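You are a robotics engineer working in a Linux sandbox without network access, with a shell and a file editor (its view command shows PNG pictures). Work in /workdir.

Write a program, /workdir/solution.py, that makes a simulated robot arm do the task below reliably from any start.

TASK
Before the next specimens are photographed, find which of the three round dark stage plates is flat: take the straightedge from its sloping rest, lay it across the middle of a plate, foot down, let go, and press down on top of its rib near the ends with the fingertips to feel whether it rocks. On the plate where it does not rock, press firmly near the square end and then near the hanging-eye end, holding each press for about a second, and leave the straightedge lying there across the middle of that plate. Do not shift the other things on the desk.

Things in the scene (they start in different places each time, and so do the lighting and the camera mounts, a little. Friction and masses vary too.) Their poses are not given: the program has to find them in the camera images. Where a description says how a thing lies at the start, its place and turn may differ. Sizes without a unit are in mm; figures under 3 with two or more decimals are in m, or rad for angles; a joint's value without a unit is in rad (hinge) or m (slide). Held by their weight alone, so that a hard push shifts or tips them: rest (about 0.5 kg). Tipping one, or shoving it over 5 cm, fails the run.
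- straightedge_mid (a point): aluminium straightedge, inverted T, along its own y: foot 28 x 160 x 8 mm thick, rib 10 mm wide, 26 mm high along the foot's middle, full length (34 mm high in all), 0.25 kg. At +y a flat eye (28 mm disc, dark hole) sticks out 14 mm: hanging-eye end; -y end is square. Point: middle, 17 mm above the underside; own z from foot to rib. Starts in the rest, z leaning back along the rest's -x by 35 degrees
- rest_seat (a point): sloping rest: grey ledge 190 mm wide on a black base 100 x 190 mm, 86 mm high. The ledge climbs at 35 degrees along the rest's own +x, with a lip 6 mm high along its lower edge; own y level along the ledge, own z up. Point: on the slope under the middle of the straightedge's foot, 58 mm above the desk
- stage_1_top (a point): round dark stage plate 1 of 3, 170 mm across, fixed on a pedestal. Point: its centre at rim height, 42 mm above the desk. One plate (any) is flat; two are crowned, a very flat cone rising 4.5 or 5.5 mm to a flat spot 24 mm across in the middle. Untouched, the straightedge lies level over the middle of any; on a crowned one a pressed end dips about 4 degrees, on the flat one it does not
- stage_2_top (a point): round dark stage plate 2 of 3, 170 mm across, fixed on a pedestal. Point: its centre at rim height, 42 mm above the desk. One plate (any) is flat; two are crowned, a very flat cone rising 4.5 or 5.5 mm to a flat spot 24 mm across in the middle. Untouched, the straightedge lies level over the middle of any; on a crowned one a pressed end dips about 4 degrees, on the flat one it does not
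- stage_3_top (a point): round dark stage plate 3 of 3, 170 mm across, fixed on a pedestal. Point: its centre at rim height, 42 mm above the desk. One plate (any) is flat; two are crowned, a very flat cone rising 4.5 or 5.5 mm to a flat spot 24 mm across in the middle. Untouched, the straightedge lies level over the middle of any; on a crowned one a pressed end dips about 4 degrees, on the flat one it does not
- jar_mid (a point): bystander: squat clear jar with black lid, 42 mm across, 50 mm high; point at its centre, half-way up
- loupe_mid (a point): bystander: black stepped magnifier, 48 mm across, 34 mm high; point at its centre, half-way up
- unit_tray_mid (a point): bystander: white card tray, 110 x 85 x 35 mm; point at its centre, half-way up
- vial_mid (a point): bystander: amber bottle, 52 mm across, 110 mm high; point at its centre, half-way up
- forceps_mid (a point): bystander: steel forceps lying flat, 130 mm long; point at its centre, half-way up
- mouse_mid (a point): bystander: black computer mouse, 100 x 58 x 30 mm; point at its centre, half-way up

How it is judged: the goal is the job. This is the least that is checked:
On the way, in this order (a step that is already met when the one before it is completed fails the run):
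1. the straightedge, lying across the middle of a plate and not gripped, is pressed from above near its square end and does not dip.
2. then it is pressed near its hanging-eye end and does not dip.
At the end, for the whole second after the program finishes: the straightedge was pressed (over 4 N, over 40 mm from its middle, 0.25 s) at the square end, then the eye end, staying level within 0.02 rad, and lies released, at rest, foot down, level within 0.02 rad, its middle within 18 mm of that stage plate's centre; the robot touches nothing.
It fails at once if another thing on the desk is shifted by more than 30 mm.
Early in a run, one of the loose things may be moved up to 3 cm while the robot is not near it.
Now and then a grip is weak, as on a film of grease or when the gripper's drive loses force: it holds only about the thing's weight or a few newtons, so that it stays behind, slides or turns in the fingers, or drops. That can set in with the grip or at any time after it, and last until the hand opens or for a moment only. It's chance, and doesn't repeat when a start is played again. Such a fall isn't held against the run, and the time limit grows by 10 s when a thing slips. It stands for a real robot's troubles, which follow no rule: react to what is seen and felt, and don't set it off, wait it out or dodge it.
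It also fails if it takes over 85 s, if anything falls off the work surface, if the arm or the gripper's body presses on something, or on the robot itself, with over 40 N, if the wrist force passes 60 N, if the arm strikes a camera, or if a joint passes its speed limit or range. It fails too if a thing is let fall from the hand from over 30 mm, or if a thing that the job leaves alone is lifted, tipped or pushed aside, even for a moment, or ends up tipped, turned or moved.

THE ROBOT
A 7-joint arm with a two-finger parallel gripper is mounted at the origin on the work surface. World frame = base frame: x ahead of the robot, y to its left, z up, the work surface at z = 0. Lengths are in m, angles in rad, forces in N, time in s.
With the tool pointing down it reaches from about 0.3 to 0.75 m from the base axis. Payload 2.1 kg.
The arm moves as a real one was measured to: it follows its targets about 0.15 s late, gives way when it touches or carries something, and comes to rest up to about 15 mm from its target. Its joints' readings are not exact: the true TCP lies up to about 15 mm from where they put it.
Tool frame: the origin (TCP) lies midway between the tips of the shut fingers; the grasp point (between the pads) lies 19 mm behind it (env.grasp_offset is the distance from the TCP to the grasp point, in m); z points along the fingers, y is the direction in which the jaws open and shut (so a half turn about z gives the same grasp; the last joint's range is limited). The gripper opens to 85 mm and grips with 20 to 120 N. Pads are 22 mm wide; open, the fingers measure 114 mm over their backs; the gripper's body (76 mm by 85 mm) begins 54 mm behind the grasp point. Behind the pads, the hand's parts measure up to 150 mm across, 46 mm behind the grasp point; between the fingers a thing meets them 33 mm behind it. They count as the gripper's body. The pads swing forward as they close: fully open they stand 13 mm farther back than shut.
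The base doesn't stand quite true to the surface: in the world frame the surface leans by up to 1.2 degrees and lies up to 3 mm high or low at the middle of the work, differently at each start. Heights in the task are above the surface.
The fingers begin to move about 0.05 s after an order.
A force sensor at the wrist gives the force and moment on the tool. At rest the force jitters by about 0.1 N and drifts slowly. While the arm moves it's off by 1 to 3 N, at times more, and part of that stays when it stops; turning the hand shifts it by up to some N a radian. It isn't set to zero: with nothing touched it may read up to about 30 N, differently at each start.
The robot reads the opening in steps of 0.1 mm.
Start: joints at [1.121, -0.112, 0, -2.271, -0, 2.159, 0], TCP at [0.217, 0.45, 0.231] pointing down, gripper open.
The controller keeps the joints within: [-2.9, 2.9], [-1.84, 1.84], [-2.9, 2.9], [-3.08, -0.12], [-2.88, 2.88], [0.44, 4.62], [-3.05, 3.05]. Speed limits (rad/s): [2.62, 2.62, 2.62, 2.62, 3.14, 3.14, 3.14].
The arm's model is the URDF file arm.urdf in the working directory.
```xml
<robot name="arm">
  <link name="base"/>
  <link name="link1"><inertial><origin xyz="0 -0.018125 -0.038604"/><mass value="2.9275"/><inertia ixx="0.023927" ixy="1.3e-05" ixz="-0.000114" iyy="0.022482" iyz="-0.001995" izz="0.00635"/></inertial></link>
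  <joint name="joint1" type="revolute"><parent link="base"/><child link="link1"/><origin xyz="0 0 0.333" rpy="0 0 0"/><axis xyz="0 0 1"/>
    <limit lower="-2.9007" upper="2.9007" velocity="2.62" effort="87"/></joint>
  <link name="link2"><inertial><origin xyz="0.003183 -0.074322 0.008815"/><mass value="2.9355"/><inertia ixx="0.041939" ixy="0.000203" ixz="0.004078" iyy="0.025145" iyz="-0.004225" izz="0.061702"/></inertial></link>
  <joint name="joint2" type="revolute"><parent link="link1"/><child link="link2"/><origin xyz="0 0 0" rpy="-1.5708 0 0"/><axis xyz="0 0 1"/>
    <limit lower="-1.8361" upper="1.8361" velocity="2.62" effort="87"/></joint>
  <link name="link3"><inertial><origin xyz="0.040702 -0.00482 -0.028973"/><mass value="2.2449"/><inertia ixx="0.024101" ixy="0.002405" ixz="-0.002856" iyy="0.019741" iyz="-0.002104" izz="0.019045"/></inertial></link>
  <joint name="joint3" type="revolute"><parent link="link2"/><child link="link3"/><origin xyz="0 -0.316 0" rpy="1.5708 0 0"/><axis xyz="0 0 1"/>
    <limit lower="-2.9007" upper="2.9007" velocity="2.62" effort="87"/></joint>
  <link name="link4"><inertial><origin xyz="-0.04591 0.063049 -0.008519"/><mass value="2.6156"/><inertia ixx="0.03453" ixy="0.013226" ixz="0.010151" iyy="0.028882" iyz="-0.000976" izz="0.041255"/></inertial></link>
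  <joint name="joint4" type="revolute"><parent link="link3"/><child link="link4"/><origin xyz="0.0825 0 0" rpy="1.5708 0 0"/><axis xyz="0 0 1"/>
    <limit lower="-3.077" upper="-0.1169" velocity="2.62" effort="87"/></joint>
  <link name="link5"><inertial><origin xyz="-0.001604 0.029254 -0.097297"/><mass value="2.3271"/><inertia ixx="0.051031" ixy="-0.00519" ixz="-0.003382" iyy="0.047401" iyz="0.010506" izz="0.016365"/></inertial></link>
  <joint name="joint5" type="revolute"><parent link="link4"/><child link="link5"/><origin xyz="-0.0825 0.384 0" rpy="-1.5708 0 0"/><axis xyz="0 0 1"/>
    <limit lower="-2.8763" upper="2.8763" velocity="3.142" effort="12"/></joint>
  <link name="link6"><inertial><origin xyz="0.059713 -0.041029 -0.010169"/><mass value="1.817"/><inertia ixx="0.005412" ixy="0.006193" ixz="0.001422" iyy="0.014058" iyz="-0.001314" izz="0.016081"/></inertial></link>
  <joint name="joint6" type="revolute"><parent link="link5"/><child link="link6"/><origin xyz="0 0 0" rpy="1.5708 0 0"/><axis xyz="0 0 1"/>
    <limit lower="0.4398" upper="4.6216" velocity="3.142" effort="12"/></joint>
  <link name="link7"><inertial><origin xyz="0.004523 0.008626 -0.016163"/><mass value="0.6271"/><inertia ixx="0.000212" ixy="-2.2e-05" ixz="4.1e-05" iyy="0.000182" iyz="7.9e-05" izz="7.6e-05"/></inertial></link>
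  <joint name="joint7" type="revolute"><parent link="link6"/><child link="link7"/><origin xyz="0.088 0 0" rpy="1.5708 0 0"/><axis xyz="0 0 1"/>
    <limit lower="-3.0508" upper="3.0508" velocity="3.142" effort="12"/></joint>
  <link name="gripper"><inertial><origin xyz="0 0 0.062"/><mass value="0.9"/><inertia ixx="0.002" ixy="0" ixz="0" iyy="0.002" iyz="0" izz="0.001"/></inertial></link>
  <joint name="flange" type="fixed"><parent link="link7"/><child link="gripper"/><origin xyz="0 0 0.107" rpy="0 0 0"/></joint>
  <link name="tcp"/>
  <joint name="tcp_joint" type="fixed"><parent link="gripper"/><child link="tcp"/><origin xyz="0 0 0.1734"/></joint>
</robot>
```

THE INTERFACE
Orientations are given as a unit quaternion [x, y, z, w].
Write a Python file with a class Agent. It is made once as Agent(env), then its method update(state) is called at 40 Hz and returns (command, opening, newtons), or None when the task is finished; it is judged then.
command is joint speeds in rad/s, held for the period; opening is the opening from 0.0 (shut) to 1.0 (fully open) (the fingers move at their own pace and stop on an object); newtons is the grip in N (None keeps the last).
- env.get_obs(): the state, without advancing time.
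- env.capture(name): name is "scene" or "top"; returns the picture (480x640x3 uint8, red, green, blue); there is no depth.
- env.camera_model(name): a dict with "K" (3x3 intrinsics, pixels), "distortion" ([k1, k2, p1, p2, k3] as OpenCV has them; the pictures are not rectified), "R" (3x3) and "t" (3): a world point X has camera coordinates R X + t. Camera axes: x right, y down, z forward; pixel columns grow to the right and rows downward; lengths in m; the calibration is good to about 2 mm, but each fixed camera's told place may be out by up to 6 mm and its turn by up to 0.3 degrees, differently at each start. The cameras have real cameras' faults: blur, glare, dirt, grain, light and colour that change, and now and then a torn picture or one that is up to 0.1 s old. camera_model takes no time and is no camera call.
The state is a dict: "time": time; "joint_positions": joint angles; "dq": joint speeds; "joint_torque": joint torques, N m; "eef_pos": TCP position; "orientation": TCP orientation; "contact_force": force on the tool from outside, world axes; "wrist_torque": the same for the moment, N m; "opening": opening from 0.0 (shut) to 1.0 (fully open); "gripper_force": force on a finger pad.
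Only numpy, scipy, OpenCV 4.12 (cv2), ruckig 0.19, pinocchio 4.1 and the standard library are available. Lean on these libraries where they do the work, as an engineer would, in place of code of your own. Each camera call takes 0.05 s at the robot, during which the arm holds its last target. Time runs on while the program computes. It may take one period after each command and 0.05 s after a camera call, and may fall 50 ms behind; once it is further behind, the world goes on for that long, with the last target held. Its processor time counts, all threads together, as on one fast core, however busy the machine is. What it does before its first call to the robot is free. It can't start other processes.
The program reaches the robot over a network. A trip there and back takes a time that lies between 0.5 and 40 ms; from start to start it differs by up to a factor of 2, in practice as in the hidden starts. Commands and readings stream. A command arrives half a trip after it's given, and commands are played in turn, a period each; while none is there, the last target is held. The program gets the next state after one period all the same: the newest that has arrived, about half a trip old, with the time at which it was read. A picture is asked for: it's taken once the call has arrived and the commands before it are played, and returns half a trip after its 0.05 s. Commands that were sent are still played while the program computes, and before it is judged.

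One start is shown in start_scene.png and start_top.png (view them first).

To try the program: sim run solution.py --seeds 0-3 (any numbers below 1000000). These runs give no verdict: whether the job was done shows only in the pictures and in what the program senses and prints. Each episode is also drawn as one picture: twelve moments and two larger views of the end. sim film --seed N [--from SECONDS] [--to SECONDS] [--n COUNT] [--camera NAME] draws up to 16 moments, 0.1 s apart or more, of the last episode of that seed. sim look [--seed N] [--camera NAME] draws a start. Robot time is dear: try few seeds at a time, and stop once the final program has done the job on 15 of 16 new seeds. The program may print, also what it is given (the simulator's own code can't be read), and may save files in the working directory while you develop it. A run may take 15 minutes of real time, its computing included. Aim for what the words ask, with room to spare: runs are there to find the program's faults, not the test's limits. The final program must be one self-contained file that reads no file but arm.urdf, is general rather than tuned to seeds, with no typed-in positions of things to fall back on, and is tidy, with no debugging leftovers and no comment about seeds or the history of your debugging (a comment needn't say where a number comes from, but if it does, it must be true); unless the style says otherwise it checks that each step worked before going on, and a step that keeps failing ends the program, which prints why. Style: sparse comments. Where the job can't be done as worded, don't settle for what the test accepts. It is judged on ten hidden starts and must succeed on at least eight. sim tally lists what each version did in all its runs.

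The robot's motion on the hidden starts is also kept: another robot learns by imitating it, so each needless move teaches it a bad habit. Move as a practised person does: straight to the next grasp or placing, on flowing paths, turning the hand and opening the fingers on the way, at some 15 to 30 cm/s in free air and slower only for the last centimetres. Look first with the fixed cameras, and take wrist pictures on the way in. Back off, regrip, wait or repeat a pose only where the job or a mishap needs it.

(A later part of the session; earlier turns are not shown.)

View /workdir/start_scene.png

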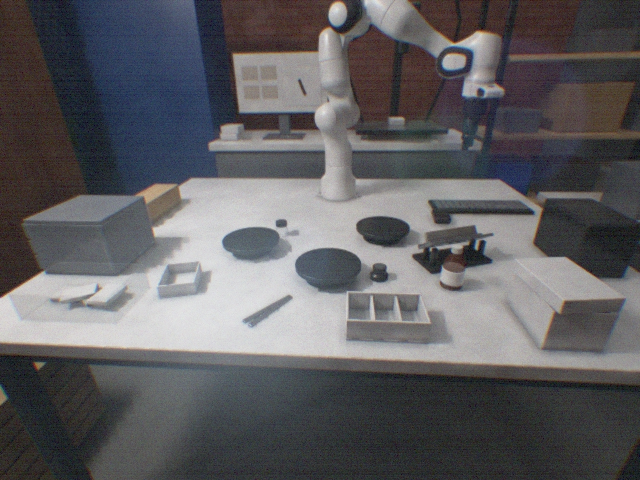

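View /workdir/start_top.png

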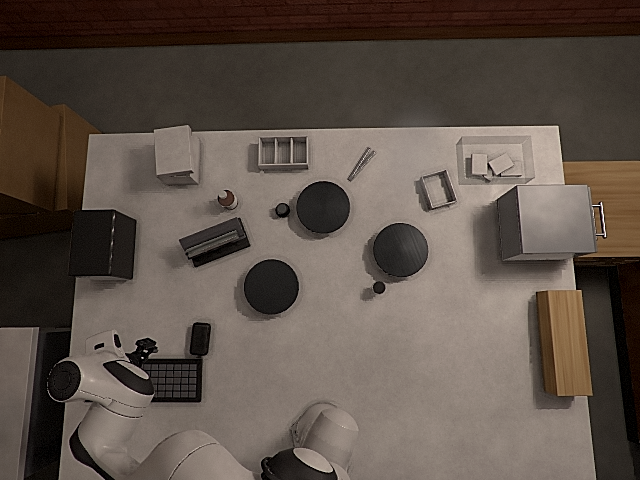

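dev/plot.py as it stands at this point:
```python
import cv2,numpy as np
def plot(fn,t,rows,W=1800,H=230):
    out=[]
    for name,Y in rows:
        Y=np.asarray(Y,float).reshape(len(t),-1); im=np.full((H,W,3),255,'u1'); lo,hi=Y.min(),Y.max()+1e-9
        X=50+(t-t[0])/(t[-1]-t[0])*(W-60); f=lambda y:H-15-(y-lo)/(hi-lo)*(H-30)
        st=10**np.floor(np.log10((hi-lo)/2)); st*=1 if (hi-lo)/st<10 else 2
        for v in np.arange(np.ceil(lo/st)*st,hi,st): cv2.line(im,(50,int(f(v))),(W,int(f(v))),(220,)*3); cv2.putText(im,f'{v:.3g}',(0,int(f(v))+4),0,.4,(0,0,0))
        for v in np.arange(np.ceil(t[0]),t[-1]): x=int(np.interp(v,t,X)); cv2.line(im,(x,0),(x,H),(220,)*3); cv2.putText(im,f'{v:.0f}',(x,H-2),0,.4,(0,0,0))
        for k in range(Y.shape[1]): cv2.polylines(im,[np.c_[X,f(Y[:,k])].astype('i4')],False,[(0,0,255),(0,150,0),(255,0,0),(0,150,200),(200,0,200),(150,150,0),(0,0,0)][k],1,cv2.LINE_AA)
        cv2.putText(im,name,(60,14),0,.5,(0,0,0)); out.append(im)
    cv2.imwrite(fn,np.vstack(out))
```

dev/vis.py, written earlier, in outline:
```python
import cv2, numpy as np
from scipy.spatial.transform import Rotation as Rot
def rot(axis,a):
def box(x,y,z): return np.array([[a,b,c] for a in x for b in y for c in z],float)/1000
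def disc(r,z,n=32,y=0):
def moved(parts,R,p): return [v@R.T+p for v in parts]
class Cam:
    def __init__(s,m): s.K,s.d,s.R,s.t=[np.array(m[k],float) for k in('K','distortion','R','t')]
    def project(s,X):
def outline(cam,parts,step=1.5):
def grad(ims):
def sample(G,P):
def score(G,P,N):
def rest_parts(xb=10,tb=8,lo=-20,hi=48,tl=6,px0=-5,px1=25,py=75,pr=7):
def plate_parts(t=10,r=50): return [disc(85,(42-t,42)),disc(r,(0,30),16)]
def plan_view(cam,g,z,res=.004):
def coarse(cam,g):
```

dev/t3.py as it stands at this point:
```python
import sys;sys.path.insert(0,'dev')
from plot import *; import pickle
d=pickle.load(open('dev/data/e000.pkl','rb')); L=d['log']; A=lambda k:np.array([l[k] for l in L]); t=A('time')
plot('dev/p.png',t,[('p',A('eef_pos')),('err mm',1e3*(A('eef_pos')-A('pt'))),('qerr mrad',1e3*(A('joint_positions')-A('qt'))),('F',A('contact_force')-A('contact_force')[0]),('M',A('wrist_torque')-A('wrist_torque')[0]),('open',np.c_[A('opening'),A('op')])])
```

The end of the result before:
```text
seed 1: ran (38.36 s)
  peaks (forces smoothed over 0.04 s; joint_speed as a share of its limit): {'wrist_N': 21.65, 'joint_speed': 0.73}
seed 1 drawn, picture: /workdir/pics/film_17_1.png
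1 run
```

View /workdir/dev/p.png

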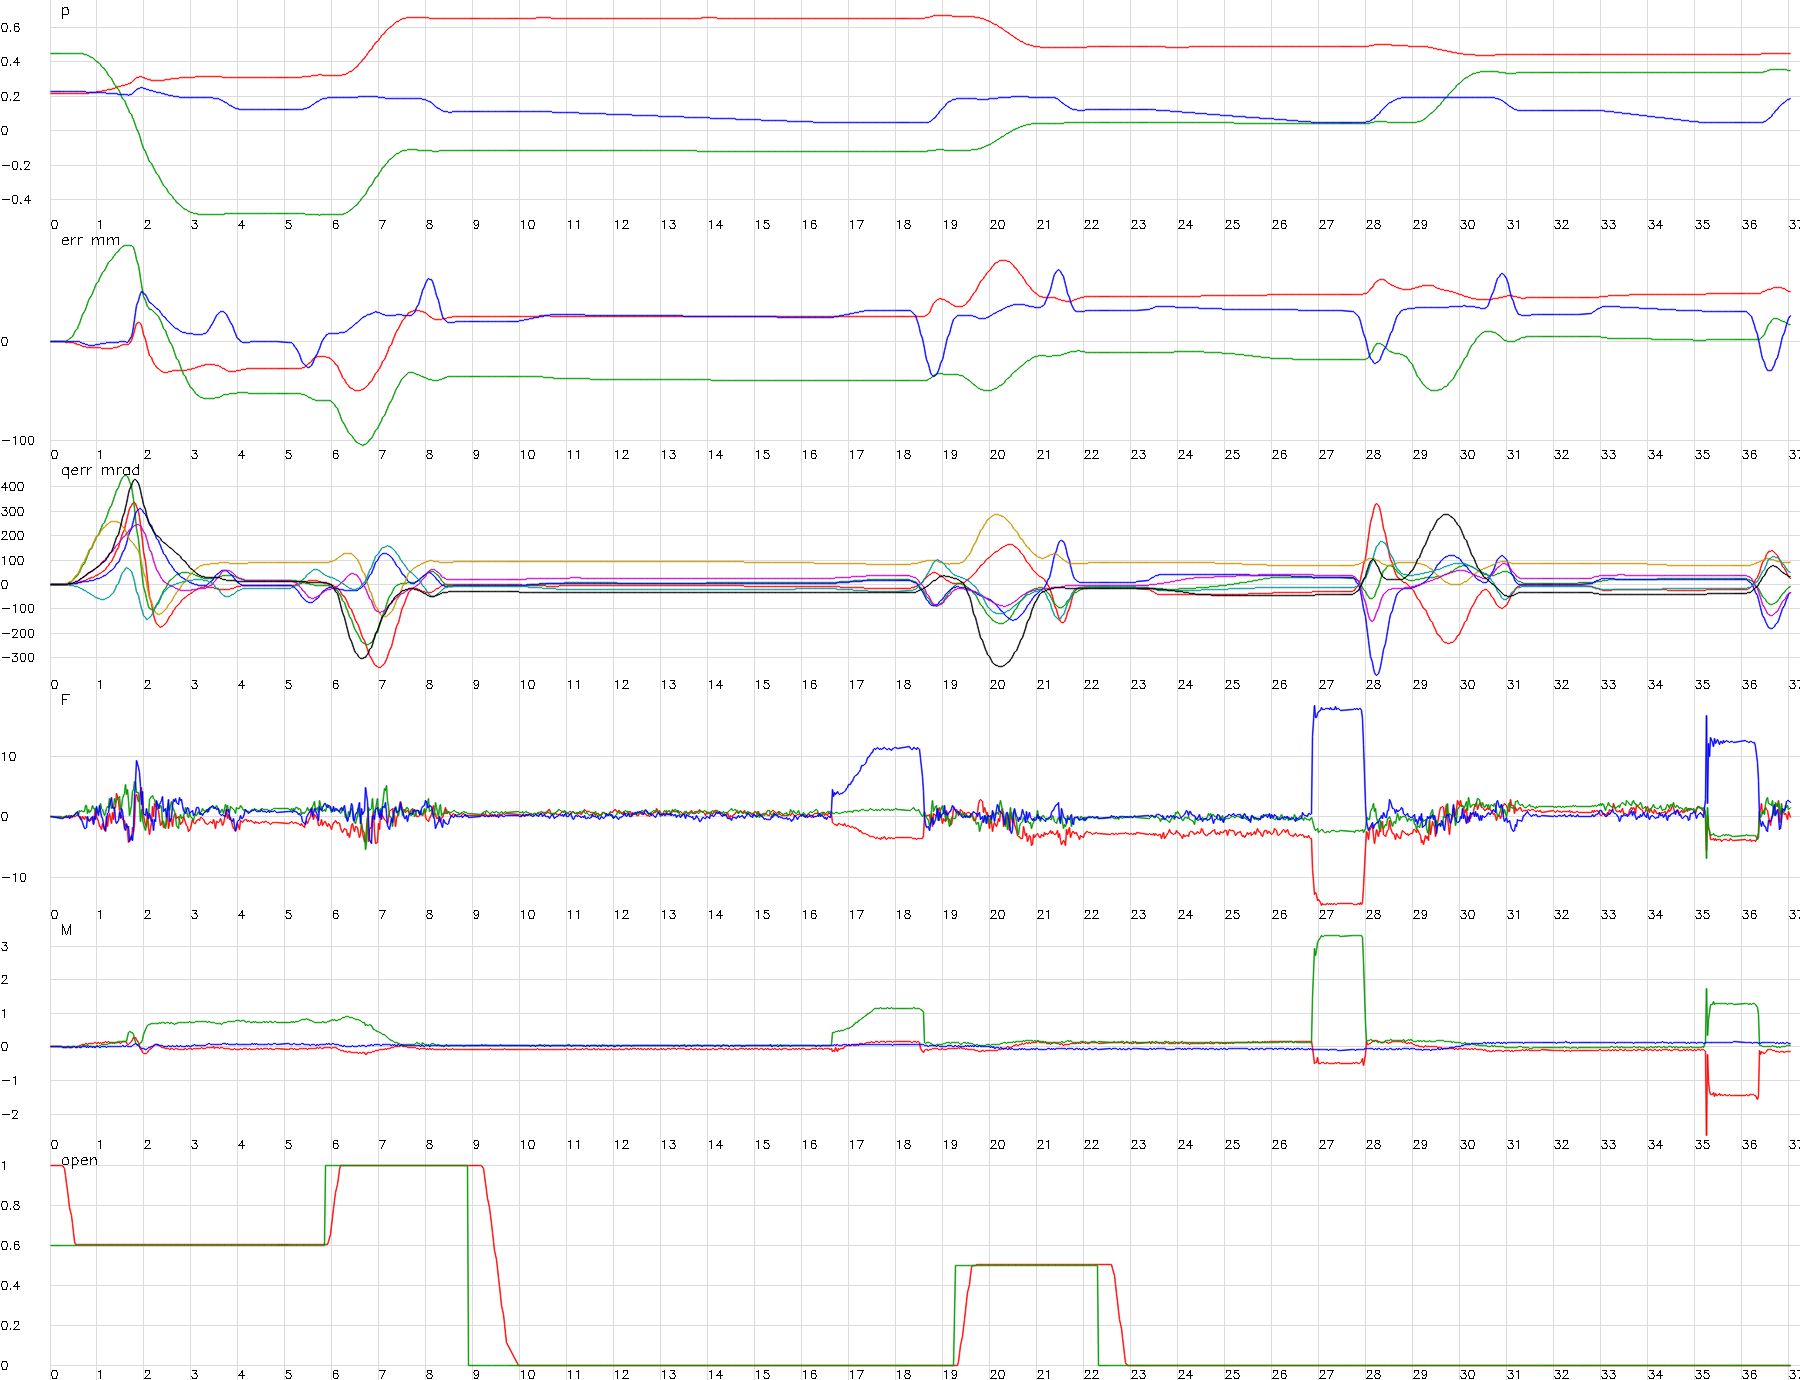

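```bash
cd /workdir; cat > dev/t3.py <<'E'
import sys;sys.path.insert(0,'dev')
from plot import *; from vis import *; import pickle
d=pickle.load(open('dev/data/e000.pkl','rb')); L0=d['log']
ims=[]
for a,b in((14,19.5),(25,29),(33,37)):
    L=[l for l in L0 if a<l['time']<b]; A=lambda k:np.array([l[k] for l in L]); t=A('time'); Z=lambda k:A(k)-A(k)[0]
    plot('dev/p.png',t,[('z',1e3*np.c_[A('eef_pos')[:,2]-A('eef_pos')[:,2].min(),A('pt')[:,2]-A('pt')[:,2].min()].clip(0,15)),('xy',1e3*Z('eef_pos')[:,:2].clip(-.005,.005)),('qerr',1e3*(Z('joint_positions')-Z('qt')).clip(-.03,.03)),('F',Z('contact_force')),('M',Z('wrist_torque').clip(-.2,.2)),('tau',Z('joint_torque').clip(-5,5))],W=660)
    ims.append(cv2.imread('dev/p.png'))
cv2.imwrite('dev/p.png',np.hstack(ims))
o=[]
for p in d['pics']:
    print(p['st']['joint_positions'].round(2),p['st']['eef_pos'].round(4))
for i in (0,1,2,4,5,6,8,9):
  p=d['pics'][i]
  for n in('top','scene'):
    c=Cam(d['cams'][n]); X=p['st']['eef_pos']; R=Rot.from_quat(p['st']['orientation']).as_matrix(); u,v=c.project(X-R[:,2]*.08).astype(int)
    im=cv2.copyMakeBorder(np.mean(p[n],0),99,99,99,99,0)[v+99-62:v+99+62,u+99-62:u+99+62,::-1]; im=(im/np.percentile(im,98))**.6*240
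    im=cv2.resize(im,None,fx=4,fy=4,interpolation=cv2.INTER_CUBIC).clip(0,255).astype('u1')
    for k in(0,.073,.1734): cv2.circle(im,tuple(((c.project(X-R[:,2]*k)-[u-62,v-62]+.5)*4).astype(int).tolist()),2,(0,0,255),-1)
    o.append(im)
cv2.imwrite('dev/z.png',np.vstack([np.hstack(o[i:i+4]) for i in range(0,16,4)]))
E
python3 dev/t3.py
```

View /workdir/dev/p.png

View /workdir/dev/z.png

View /workdir/pics/film_17_1.png

```text
[ 1.12 -0.11  0.   -2.27  0.    2.16 -0.  ] [0.2173 0.4501 0.2301]
[ 0.53 -1.35 -1.68 -2.26 -1.17  2.32 -2.12] [ 0.3115 -0.4801  0.1236]
[ 2.01 -0.97 -1.93 -1.73 -0.99  1.99 -1.02] [ 0.6541 -0.1129  0.1104]
[ 2.01 -0.97 -1.93 -1.73 -0.99  1.99 -1.02] [ 0.6541 -0.1128  0.1105]
[ 2.06 -1.03 -2.03 -1.73 -1.07  2.07 -0.99] [ 0.6536 -0.1172  0.0472]
[ 1.65 -0.41 -1.59 -2.46 -0.65  2.44  0.45] [0.4864 0.0473 0.1217]
[ 1.65 -0.41 -1.59 -2.46 -0.65  2.44  0.45] [0.4864 0.0473 0.1217]
[ 2.04 -0.44 -2.03 -2.44 -0.82  2.57  0.56] [0.4884 0.0405 0.0509]
[ 2.54 -0.66 -1.83 -2.18 -0.85  2.24 -0.64] [0.4411 0.3393 0.1173]
[ 2.54 -0.66 -1.83 -2.18 -0.85  2.24 -0.64] [0.4411 0.3393 0.1173]
[ 2.68 -0.74 -2.03 -2.17 -1.    2.33 -0.55] [0.4449 0.3363 0.0468]
```

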